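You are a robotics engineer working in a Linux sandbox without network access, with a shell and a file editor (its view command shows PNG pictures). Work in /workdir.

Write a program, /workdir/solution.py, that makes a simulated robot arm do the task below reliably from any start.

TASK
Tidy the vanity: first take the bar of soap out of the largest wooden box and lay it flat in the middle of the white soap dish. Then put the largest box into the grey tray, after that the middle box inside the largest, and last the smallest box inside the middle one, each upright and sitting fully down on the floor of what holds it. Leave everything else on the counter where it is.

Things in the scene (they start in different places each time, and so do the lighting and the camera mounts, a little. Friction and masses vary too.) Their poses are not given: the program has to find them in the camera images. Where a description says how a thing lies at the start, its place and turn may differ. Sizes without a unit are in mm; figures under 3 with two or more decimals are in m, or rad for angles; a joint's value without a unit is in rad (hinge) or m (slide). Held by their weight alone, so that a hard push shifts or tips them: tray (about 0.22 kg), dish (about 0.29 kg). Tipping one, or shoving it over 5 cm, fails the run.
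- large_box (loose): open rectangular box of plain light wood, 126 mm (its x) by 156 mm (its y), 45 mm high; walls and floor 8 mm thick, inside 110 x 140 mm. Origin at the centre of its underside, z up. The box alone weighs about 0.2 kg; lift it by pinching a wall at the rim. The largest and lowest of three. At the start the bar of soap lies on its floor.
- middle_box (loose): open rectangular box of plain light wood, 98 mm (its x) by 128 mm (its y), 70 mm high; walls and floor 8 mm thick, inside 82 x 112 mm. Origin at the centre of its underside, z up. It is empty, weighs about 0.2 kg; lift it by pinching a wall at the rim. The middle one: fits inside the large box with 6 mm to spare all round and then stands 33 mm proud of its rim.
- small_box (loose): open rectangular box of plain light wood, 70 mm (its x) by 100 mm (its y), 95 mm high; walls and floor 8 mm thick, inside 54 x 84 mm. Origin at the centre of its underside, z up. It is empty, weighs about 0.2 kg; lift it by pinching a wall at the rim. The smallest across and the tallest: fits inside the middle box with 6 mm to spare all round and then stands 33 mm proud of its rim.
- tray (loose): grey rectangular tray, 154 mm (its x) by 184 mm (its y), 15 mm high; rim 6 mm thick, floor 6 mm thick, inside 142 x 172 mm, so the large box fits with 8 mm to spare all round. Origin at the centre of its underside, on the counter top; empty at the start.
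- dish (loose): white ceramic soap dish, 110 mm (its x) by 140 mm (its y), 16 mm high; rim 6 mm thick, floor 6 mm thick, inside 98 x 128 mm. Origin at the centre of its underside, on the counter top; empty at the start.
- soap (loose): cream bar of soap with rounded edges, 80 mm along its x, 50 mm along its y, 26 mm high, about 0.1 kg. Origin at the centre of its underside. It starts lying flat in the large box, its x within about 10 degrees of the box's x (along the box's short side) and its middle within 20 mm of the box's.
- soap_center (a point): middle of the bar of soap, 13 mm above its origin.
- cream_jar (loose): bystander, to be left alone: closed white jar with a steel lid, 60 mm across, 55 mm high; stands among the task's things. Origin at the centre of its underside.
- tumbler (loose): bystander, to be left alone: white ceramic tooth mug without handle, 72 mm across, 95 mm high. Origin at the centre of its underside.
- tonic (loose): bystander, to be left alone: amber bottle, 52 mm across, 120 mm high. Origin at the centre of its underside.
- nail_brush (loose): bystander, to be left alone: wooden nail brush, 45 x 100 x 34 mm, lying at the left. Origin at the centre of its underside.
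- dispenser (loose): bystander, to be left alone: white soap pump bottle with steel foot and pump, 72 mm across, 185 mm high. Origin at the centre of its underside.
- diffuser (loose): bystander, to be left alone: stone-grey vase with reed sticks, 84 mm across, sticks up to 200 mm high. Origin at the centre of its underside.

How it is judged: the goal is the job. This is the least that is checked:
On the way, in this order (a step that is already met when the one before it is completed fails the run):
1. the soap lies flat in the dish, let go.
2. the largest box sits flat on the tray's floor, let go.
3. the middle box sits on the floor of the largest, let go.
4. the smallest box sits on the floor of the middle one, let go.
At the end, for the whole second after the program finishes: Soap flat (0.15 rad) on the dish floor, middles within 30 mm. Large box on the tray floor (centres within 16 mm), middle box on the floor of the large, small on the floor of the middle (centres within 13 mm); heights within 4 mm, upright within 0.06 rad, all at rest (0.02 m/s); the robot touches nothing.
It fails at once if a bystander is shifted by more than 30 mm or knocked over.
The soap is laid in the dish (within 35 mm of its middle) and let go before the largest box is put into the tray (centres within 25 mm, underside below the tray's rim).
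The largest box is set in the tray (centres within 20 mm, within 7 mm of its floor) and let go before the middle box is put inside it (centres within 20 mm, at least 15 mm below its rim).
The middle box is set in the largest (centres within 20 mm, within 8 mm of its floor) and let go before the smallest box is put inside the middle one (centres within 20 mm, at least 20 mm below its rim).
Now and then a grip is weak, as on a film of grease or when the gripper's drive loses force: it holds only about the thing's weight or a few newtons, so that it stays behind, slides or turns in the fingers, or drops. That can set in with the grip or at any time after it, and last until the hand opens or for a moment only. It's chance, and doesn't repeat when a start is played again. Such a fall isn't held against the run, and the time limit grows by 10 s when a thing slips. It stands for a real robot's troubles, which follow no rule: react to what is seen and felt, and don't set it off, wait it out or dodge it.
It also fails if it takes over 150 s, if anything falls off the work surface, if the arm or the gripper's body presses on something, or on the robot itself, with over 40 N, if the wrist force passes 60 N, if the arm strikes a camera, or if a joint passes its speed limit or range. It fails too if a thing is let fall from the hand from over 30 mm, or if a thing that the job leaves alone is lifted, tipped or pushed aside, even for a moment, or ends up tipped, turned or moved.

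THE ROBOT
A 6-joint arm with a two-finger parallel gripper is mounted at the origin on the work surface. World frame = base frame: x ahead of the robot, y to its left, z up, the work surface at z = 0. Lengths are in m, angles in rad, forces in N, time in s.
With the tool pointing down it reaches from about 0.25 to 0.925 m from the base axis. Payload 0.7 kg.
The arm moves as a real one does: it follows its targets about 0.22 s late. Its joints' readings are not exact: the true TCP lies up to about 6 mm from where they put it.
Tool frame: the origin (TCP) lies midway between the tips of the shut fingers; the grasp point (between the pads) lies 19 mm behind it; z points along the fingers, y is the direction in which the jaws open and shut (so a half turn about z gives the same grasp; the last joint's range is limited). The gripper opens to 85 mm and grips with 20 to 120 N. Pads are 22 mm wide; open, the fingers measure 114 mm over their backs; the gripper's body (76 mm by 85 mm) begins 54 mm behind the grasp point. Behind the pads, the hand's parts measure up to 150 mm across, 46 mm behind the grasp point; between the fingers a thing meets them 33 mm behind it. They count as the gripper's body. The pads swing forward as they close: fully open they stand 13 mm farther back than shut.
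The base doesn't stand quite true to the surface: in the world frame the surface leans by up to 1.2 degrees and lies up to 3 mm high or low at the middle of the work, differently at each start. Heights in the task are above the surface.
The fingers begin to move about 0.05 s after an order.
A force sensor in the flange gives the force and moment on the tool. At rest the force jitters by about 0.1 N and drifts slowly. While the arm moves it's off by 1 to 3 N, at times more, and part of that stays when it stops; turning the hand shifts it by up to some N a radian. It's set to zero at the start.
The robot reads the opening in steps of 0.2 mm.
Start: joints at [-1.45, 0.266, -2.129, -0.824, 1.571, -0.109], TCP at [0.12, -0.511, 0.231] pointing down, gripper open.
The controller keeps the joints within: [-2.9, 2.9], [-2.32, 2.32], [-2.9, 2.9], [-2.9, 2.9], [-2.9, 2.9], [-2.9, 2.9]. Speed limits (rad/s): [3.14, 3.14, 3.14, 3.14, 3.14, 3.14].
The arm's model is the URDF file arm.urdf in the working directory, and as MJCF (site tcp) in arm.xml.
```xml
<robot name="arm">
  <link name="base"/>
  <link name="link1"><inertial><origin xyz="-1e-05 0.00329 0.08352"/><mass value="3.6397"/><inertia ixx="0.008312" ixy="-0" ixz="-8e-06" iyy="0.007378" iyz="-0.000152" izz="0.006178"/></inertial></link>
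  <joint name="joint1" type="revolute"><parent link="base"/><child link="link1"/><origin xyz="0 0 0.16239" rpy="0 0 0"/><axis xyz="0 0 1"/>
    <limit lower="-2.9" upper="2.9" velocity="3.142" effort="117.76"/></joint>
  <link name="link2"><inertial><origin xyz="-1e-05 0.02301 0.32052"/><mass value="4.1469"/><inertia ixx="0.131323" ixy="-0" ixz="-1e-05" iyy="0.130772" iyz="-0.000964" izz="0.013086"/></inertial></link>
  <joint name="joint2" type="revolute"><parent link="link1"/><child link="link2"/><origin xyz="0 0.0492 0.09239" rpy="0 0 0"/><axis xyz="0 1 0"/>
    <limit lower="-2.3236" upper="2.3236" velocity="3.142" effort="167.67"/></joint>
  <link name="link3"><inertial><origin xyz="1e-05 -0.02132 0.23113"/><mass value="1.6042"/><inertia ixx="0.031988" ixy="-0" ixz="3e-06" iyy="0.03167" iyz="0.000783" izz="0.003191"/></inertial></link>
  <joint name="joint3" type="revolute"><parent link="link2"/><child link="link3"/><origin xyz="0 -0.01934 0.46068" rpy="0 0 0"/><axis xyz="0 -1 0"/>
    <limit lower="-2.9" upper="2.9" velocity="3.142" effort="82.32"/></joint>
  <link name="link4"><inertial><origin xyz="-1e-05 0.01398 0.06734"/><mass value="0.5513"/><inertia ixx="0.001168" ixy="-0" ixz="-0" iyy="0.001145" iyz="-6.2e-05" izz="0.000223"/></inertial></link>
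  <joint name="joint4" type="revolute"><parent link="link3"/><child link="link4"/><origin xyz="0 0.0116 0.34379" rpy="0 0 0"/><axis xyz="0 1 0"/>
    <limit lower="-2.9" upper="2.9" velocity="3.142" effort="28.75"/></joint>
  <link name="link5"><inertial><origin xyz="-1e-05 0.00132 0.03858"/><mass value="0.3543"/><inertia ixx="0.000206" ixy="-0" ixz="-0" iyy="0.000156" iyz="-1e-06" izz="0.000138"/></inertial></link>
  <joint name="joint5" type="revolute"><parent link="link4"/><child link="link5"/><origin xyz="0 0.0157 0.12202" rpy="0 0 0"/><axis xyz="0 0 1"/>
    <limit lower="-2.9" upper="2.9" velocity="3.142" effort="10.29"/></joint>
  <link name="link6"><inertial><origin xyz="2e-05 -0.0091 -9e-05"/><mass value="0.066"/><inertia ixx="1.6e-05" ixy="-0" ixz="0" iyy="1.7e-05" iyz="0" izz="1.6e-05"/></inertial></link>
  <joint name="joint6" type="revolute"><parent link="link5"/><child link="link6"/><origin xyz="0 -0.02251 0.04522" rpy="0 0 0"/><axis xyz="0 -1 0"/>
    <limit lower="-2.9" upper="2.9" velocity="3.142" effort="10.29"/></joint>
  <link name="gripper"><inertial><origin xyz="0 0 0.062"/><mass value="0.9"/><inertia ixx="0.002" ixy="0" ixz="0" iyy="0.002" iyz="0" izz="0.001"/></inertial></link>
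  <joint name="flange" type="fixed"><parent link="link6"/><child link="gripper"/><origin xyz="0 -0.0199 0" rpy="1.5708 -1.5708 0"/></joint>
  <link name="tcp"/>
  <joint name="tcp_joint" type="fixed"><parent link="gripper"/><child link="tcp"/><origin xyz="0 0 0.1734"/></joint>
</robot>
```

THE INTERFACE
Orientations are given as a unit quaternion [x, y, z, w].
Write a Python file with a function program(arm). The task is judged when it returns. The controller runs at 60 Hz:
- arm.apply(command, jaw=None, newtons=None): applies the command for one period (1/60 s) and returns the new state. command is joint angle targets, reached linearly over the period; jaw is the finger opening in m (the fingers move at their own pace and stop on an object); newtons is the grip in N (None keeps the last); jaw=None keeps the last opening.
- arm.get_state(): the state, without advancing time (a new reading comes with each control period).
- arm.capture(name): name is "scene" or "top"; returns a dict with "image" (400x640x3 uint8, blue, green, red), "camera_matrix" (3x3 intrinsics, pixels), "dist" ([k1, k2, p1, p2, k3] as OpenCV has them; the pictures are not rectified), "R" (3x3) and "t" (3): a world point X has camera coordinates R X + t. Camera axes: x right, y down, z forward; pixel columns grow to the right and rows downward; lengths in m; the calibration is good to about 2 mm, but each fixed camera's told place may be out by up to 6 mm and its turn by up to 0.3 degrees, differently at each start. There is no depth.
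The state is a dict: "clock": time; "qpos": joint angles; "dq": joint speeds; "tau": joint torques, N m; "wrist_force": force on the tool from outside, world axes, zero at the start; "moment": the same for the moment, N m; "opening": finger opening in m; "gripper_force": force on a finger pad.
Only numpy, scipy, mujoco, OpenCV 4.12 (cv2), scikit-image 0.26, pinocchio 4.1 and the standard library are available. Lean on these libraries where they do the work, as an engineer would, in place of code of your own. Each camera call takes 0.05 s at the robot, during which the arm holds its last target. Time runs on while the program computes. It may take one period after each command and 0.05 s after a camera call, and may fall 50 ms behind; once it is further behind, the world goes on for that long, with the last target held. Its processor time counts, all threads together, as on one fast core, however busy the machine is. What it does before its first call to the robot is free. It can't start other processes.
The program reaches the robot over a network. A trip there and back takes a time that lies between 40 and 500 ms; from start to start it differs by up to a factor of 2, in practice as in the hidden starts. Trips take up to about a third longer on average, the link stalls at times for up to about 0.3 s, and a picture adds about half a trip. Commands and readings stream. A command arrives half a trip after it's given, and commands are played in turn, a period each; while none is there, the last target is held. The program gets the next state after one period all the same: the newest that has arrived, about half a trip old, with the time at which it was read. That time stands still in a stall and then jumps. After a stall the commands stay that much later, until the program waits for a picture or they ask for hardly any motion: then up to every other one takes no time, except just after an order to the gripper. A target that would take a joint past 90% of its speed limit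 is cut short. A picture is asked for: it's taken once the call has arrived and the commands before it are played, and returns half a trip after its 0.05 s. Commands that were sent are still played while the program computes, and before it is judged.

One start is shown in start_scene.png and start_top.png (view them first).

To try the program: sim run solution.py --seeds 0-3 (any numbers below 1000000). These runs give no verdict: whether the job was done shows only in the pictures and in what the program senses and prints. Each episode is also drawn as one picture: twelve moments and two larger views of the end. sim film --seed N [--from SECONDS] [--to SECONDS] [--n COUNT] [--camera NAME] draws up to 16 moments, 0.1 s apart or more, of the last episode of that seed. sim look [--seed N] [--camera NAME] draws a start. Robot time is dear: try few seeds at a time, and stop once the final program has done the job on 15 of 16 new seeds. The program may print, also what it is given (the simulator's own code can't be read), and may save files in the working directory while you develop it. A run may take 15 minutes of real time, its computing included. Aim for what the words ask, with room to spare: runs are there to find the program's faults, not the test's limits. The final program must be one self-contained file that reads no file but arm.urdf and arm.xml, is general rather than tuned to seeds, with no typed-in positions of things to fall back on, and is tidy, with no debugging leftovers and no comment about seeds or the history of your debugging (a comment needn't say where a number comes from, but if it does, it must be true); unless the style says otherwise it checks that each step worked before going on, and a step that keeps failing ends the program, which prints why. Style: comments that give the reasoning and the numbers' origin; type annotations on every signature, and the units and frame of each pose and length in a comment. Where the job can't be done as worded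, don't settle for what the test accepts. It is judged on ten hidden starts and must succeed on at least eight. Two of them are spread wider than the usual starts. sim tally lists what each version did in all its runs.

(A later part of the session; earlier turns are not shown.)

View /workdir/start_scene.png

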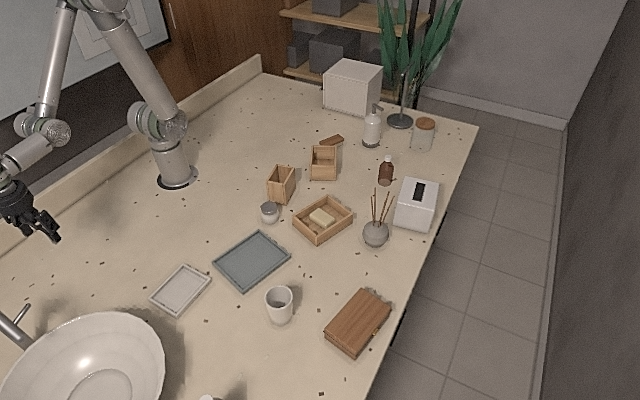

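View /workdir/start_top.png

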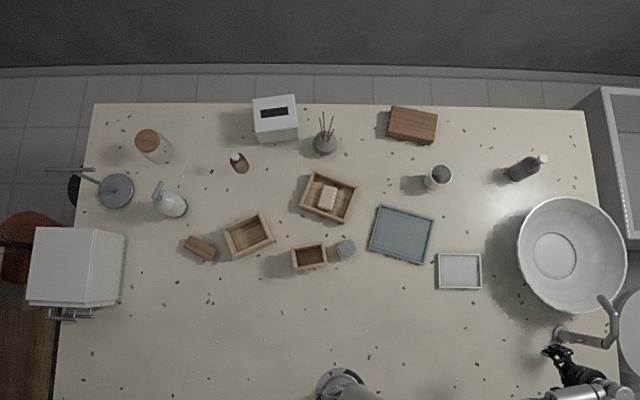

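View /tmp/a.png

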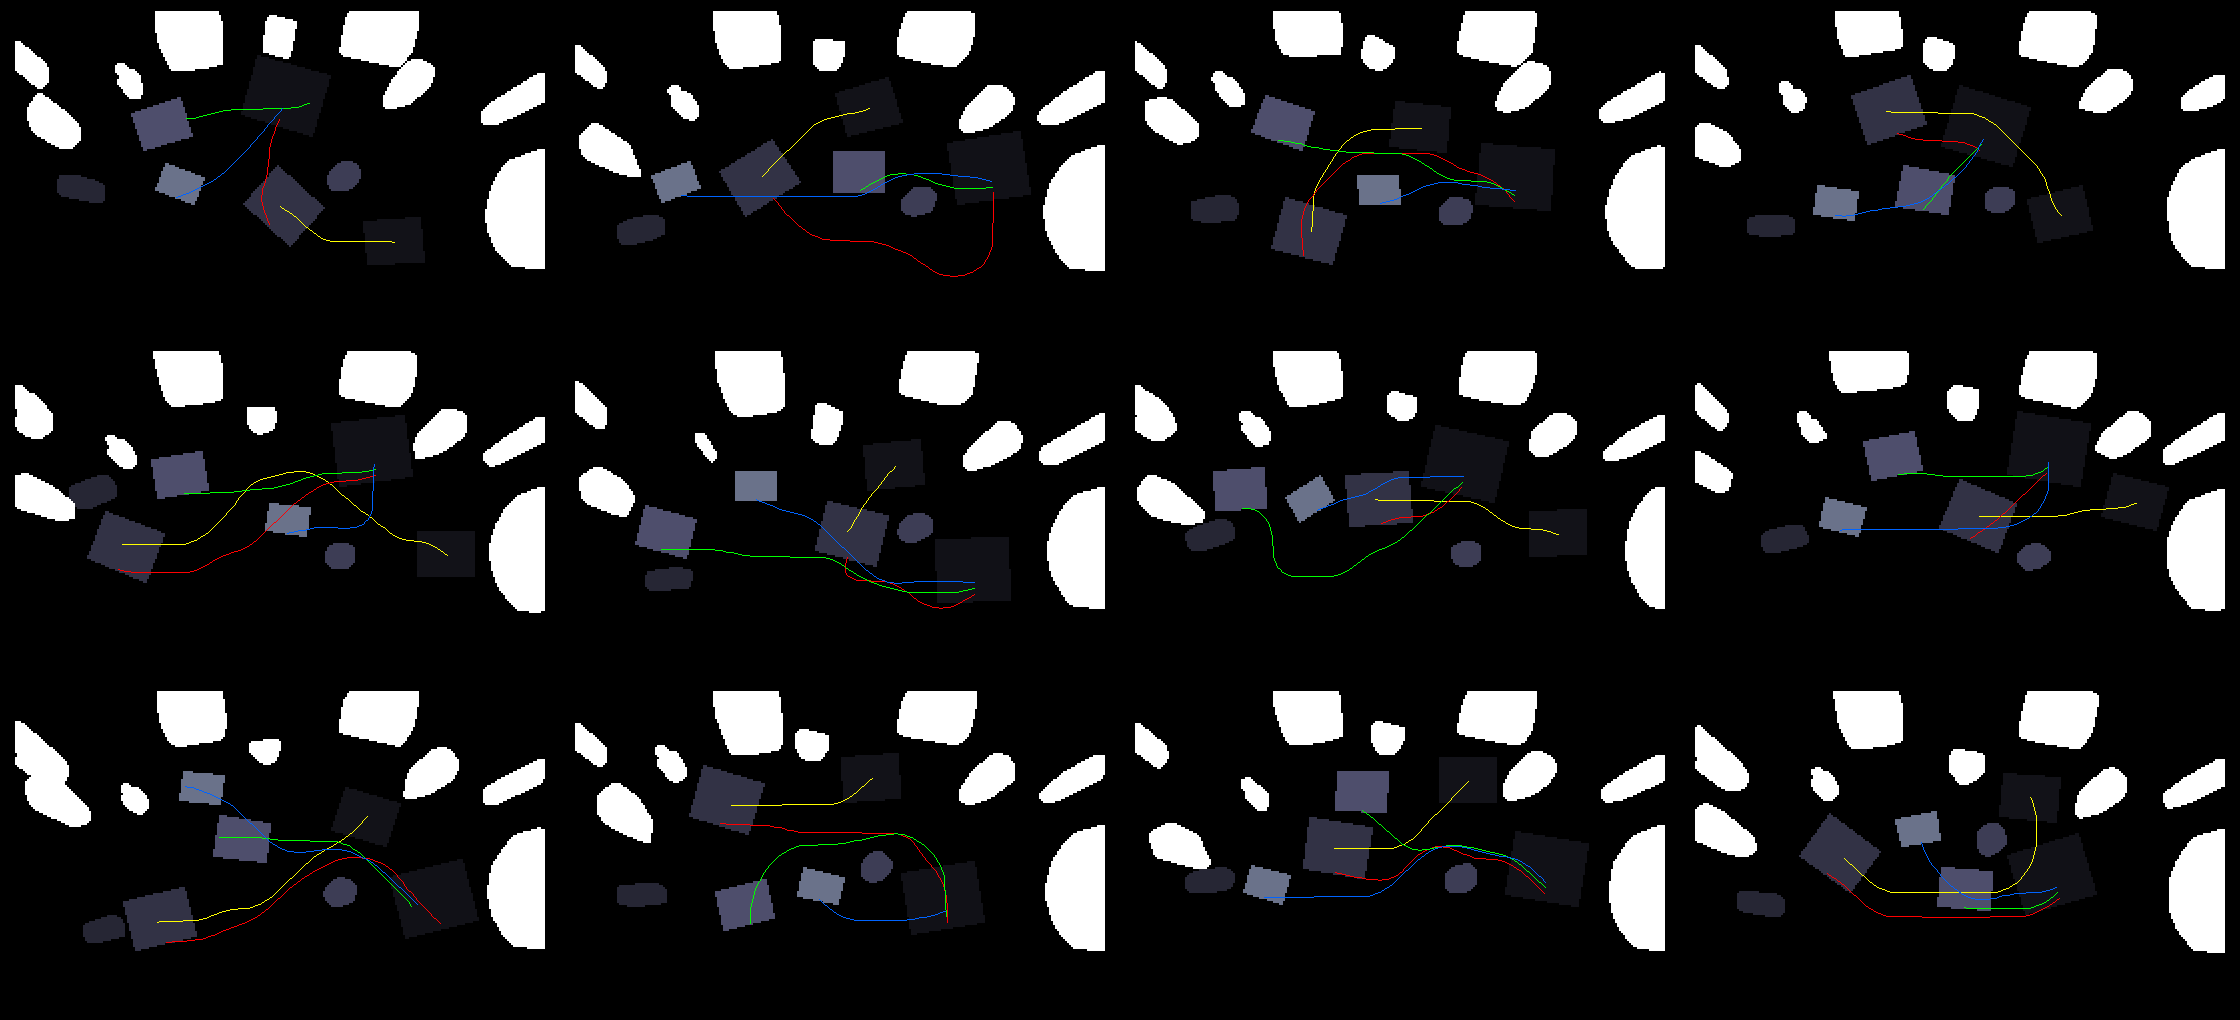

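```bash
cd /workdir; time sim run dev/logged.py --seeds 2-5
```

```text
seed 2: ran (89.8 s, 2.6 s of it while the program computed)
  peaks (forces smoothed over 0.04 s; joint_speed as a share of its limit): {'wrist_N': 12.39, 'joint_speed': 0.31}
  printed:
    0.9 grasp soap 0.897 [0.   0.   4.89] 0.072
    7.7 hand [0.37 0.22 0.08] [0.5  1.75 0.25] [0.38 0.71]
    11.6 closed 0.0493 33.7
    13.4 lifted [0.08 0.05] 0.0779
    18.0 hand [ 0.63 -0.05  0.05] [-1.    0.   -0.75] [0.68 0.59]
    18.0 held 0.482 [-0.3   1.86  1.37] [ 0.04 -0.16 -0.05] best 0.55 [-1.64  9.06  2.2 ] [ 0.53  8.28 -2.85] [7, 8]
    22.4 touch True 1.32
    23.8 grasp large box 0.195 [-59.   0.  21.] 0.034
    27.7 hand [0.31 0.24 0.09] [ 0.75 -0.5   1.25] [0.58 0.79]
    27.7 remeasure soap 0.59 0.659 [ 3.15  2.66 -0.06] 1.45 free [ 2.53 -0.66 -2.94] 0.0699
    The soap is in the dish.
    31.0 closed 0.00743 34.6
    32.3 lifted [0.05 0.06] 0.144
    38.4 hand [ 0.45 -0.28  0.06] [-0.5   2.5  -0.75] [0.53 0.59]
    38.4 held 0.828 [-0.51  0.97 -1.45] [ 0.19  0.21 -0.34] best 0.832 [-0.76  2.02 -1.86] [ 0.91  0.44 -0.52] [70, 97]
    43.2 touch True -0.656
    44.6 grasp middle box 0.208 [-45.   0.  46.] 0.034
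    48.9 hand [0.6  0.31 0.11] [ 0.75 -1.25 -1.  ] [0.64 0.65]
    48.9 remeasure large box 0.869 0.787 [ 0.92 -0.86 -0.15] -0.0915 free [-0.19 -0.1  -0.54] 0.00336
    The large box is in the tray.
    51.7 closed 0.00727 34.9
    53.0 lifted [0.07 0.12] 0.125
    58.3 hand [ 0.46 -0.28  0.12] [ 0.   -0.25 -0.5 ] [0.42 0.65]
    58.3 held 0.826 [-0.39 -0.08 -0.91] [ 0.26  0.13 -0.17] best 0.825 [-1.11  0.95 -1.03] [ 0.91  0.6  -0.4 ] [40, 63]
    63.7 touch True 0.000786
    65.2 grasp small box 0.107 [-31.   0.  71.] 0.034
    68.5 hand [0.44 0.05 0.14] [ 0.5  -1.25  0.75] [0.53 0.68]
    68.5 remeasure middle box 0.882 0.872 [ 0.19 -0.33 -0.16] -0.49 free [-0.74  0.84 -0.72] 0.0114
    The middle box is in the large box.
    71.5 closed 0.00743 34
    72.7 lifted [0.1  0.18] 0.183
    76.7 hand [ 0.48 -0.29  0.18] [ 0.   -0.25 -0.75] [0.48 0.63]
    76.7 held 0.868 [-0.32 -0.17 -0.73] [-0.06  0.03 -0.35] best 0.868 [-1.03  0.06 -0.9 ] [-0.01  0.36 -0.75] [22, 47]
    82.6 touch True -0.23
    88.1 remeasure small box 0.879 0.925 [ 0.78 -0.97 -0.04] -0.0206 free [-0.55 -0.1  -0.13] 0.00539
    The small box is in the middle box.
    log c1508
seed 3: ran (101.55 s, 2.29 s of it while the program computed)
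  peaks (forces smoothed over 0.04 s; joint_speed as a share of its limit): {'wrist_N': 18.47, 'joint_speed': 0.59}
  printed:
    1.4 grasp soap 0.945 [ 0.   -0.27  4.89] 0.0715
    9.0 hand [0.67 0.19 0.08] [-2.75 -2.    0.5 ] [0.56 0.7 ]
    13.5 closed 0.0493 34.8
    15.4 lifted [0.08 0.05] 0.0779
    21.5 hand [ 0.41 -0.25  0.05] [-0.5   2.25  1.5 ] [0.61 0.6 ]
    21.5 held 0.232 [0.14 0.94 1.21] [ 0.01  0.07 -0.09] best 0.389 [-0.47  5.45 -2.22] [ 0.2  -9.28 -0.66] [8, 8]
    27.1 touch True -0.484
    28.9 grasp large box 0.331 [-59.   0.  21.] 0.034
    33.6 hand [0.62 0.16 0.09] [-0.25  0.   -2.25] [0.61 0.71]
    33.6 remeasure soap 0.801 0.822 [ 2.63  1.44 -0.05] -1.4 free [-0.79  0.41 -1.52] 0.0291
    The soap is in the dish.
    37.2 closed 0.00743 34.8
    38.7 lifted [0.05 0.06] 0.064
    42.7 hand [ 0.58 -0.05  0.06] [ 0.75 -0.75  1.  ] [0.5  0.51]
    42.7 held 0.829 [-1.18  1.17 -2.39] [ 0.03  0.08 -0.43] best 0.83 [-1.19  1.57 -2.83] [ 0.13  0.1  -0.49] [73, 95]
    48.3 touch True -1.58
    49.9 grasp middle box 0.0926 [-45.   0.  46.] 0.034
    53.7 hand [0.43 0.09 0.11] [0.25 0.25 1.25] [0.37 0.72]
    53.7 remeasure large box 0.833 0.771 [ 1.29 -1.06 -0.25] 0.115 free [-0.46  0.77 -1.02] 0.00571
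    The large box is in the tray.
    57.3 closed 0.00727 34.7
    58.9 lifted [0.07 0.12] 0.125
    63.2 hand [ 0.59 -0.05  0.12] [ 0.5   0.   -0.25] [0.31 0.58]
    63.2 held 0.909 [-0.81  0.9  -1.84] [-0.05  0.13 -0.11] best 0.909 [-1.79  1.6  -1.94] [ 0.18  0.83 -0.14] [37, 59]
    69.5 touch True 0.0398
    71.2 grasp small box 0.0945 [-31.   0.  71.] 0.034
    76.0 hand [0.41 0.31 0.14] [ 0.75 -0.5   0.25] [0.6  0.68]
    76.0 remeasure middle box 0.896 0.828 [ 0.63  0.36 -0.18] -0.174 free [-0.97  0.4  -0.57] 0.0123
    The middle box is in the large box.
    79.5 closed 0.00727 34.9
    81.0 lifted [0.1  0.18] 0.183
    86.4 hand [ 0.61 -0.06  0.18] [ 1.25 -1.    0.75] [0.39 0.61]
    86.4 held 0.884 [-0.78  1.67 -1.32] [-0.19 -0.03  0.09] best 0.903 [-2.78  4.29 -2.12] [ 0.49  1.08 -0.38] [13, 46]
    93.2 touch True 0.156
    99.7 remeasure small box 0.932 0.947 [-0.76  0.53 -0.04] -0.0784 free [-0.4  -0.3  -0.14] 0.00536
    The small box is in the middle box.
    log 5cee3
seed 4: ran (116.83 s, 2.67 s of it while the program computed)
  peaks (forces smoothed over 0.04 s; joint_speed as a share of its limit): {'wrist_N': 14.59, 'joint_speed': 0.65}
  printed:
    1.3 grasp soap 0.775 [ 0.   -1.96  4.89] 0.0681
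    8.9 hand [0.44 0.4  0.08] [-2.25 -1.   -5.5 ] [0.56 0.61]
    13.2 closed 0.0493 35.5
    15.0 lifted [0.08 0.05] 0.083
    22.4 hand [ 0.42 -0.42  0.05] [-2.75  2.5   0.25] [0.6  0.56]
    22.4 held 0.248 [-1.41 -0.83  0.02] [ 0.07  0.08 -0.06] best 0.452 [-4.12 -2.36 -0.68] [ -1.9  -11.28  -0.66] [9, 11]
    27.4 touch True 0.381
    28.8 grasp large box 0.385 [-59.   0.  21.] 0.034
    34.3 hand [0.38 0.41 0.09] [ 1.   -0.25  0.5 ] [0.56 0.66]
    34.3 remeasure soap 0.713 0.609 [-0.98 -1.63 -0.01] -4.58 free [ 0.77 -0.82 -0.92] 0.0464
    The soap is in the dish.
    37.6 closed 0.0079 10.1
    large box: the grip gave way (7.9 mm, 10 N); looking again
    44.2 fallen large box 0.803 [433.62 384.98  -0.45] 0.0143 [-0.61  0.34 -0.45]
    44.2 grasp large box 0.471 [-59.   0.  21.] 0.034
    49.7 hand [0.38 0.41 0.09] [0.25 0.   0.5 ] [0.59 0.66]
    52.8 closed 0.00743 34.6
    54.2 lifted [0.05 0.06] 0.144
    60.7 hand [ 0.61 -0.24  0.06] [-0.5  -1.25 -1.5 ] [0.61 0.47]
    60.7 held 0.82 [-1.05  1.69 -1.24] [ 0.23  0.18 -0.2 ] best 0.816 [-1.66  2.23 -1.39] [ 0.71  0.75 -0.21] [66, 94]
    66.0 touch True -1.53
    67.5 grasp middle box 0.0949 [-45.   0.  46.] 0.034
    72.0 hand [0.57 0.24 0.11] [ 0.25 -0.25 -0.25] [0.58 0.64]
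    72.0 remeasure large box 0.869 0.841 [ 0.89 -0.42 -0.23] -0.114 free [-0.5   0.05 -1.15] 0.00833
    The large box is in the tray.
    75.2 closed 0.00727 34.6
    76.6 lifted [0.07 0.12] 0.125
    81.5 hand [ 0.63 -0.24  0.12] [ 0.5  -0.25  0.25] [0.54 0.45]
    81.5 held 0.844 [-0.19 -0.48 -1.11] [ 0.01 -0.03 -0.24] best 0.846 [ 0.06 -0.57 -1.37] [-0.11 -0.27 -0.32] [36, 55]
    87.5 touch True -0.6
    89.1 grasp small box 0.207 [-31.   0.  71.] 0.034
    92.7 hand [ 0.47 -0.02  0.14] [0.5 0.5 2. ] [0.56 0.63]
    92.7 remeasure middle box 0.75 0.88 [ 0.57  0.24 -0.22] -0.196 free [ 1.17  0.12 -0.94] 0.0166
    The middle box is in the large box.
    95.9 closed 0.00727 34.6
    97.4 lifted [0.1  0.18] 0.183
    102.1 hand [ 0.64 -0.23  0.18] [0. 0. 0.] [0.47 0.52]
    102.1 held 0.851 [-0.2  -0.27 -0.68] [ 0.05 -0.08  0.02] best 0.855 [ 0.19 -0.19 -0.86] [ 0.06 -0.34 -0.02] [25, 40]
    108.4 touch True -0.221
    115.1 remeasure small box 0.806 0.871 [ 0.45  0.04 -0.1 ] -0.089 free [-0.37  0.49 -0.5 ] 0.00475
    The small box is in the middle box.
    log 7b1f9
seed 5: ran (102.72 s, 2.74 s of it while the program computed)
  peaks (forces smoothed over 0.04 s; joint_speed as a share of its limit): {'wrist_N': 22.51, 'joint_speed': 0.37}
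  printed:
    1.3 grasp soap 0.704 [ 0.   -2.01  4.89] 0.068
    8.5 hand [ 0.47 -0.02  0.08] [-1.   -1.25 -0.75] [0.48 0.68]
    13.1 closed 0.0493 34.3
    15.1 lifted [0.08 0.05] 0.0779
    19.4 hand [ 0.64 -0.14  0.05] [-0.75 -0.25 -1.  ] [0.64 0.62]
    19.4 held 0.508 [-0.12  0.45 -0.04] [ 0.01 -0.05  0.27] best 0.532 [-3.31  1.1   1.18] [-3.31  1.77  4.33] [8, 8]
    24.4 touch True 0.705
    26.0 grasp large box 0.446 [-59.   0.  21.] 0.034
    29.9 hand [ 0.41 -0.02  0.09] [ 0.75 -0.5   2.  ] [0.55 0.77]
    29.9 remeasure soap 0.634 0.659 [-0.55 -0.85 -0.01] 4.72 free [ 0.19  0.12 -1.83] 0.0245
    The soap is in the dish.
    33.2 closed 0.00743 34.6
    34.8 lifted [0.05 0.06] 0.104
    39.9 hand [ 0.32 -0.33  0.06] [-0.5   3.25  0.25] [0.53 0.62]
    39.9 held 0.773 [ 0.04 -0.38 -0.36] [0.22 0.08 0.15] best 0.773 [-0.02 -0.21 -0.43] [0.39 0.13 0.13] [69, 96]
    45.1 touch True -0.855
    46.7 grasp middle box 0.389 [-45.   0.  46.] 0.034
    52.2 hand [0.43 0.45 0.11] [ 1.   -0.75 -4.  ] [0.5  0.61]
    52.2 remeasure large box 0.833 0.764 [ 1.19 -1.57 -0.12] -0.234 free [-0.43  0.21 -0.7 ] 0.00153
    The large box is in the tray.
    55.6 closed 0.00727 34.9
    57.2 lifted [0.07 0.12] 0.129
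    64.1 hand [ 0.33 -0.34  0.12] [ 0.    0.25 -0.75] [0.54 0.58]
    64.1 held 0.8 [-0.15  1.3  -1.09] [0.23 0.04 0.14] best 0.815 [-0.38  1.99 -1.25] [ 0.74  0.12 -0.02] [45, 62]
    70.3 touch True -0.579
    72.1 grasp small box 0.164 [-31.   0.  71.] 0.034
    77.2 hand [0.55 0.21 0.14] [-0.25  0.5  -1.5 ] [0.7  0.67]
    77.2 remeasure middle box 0.893 0.947 [ 0.62 -1.19 -0.28] -0.403 free [ 0.14  0.16 -0.95] 0.00559
    The middle box is in the large box.
    80.5 closed 0.00727 34.5
    81.9 lifted [0.1  0.18] 0.183
    88.0 hand [ 0.35 -0.34  0.18] [ 0.5  -0.25  0.  ] [0.4 0.6]
    88.0 held 0.816 [ 0.05  0.   -1.04] [-0.07  0.01  0.16] best 0.818 [ 0.76 -0.71 -1.11] [-0.49 -0.34  0.56] [20, 47]
    94.2 touch True 0.173
    100.8 remeasure small box 0.894 0.978 [ 0.28 -1.12 -0.1 ] -0.449 free [-0.66 -0.63 -0.28] 0.00827
    The small box is in the middle box.
    log b2c1c
seed 2 drawn, picture: /workdir/pics/film_19_2.png
seed 3 drawn, picture: /workdir/pics/film_19_3.png
seed 4 drawn, picture: /workdir/pics/film_19_4.png
seed 5 drawn, picture: /workdir/pics/film_19_5.png
4 run

real	2m10.543s
user	0m0.029s
sys	0m0.012s
```

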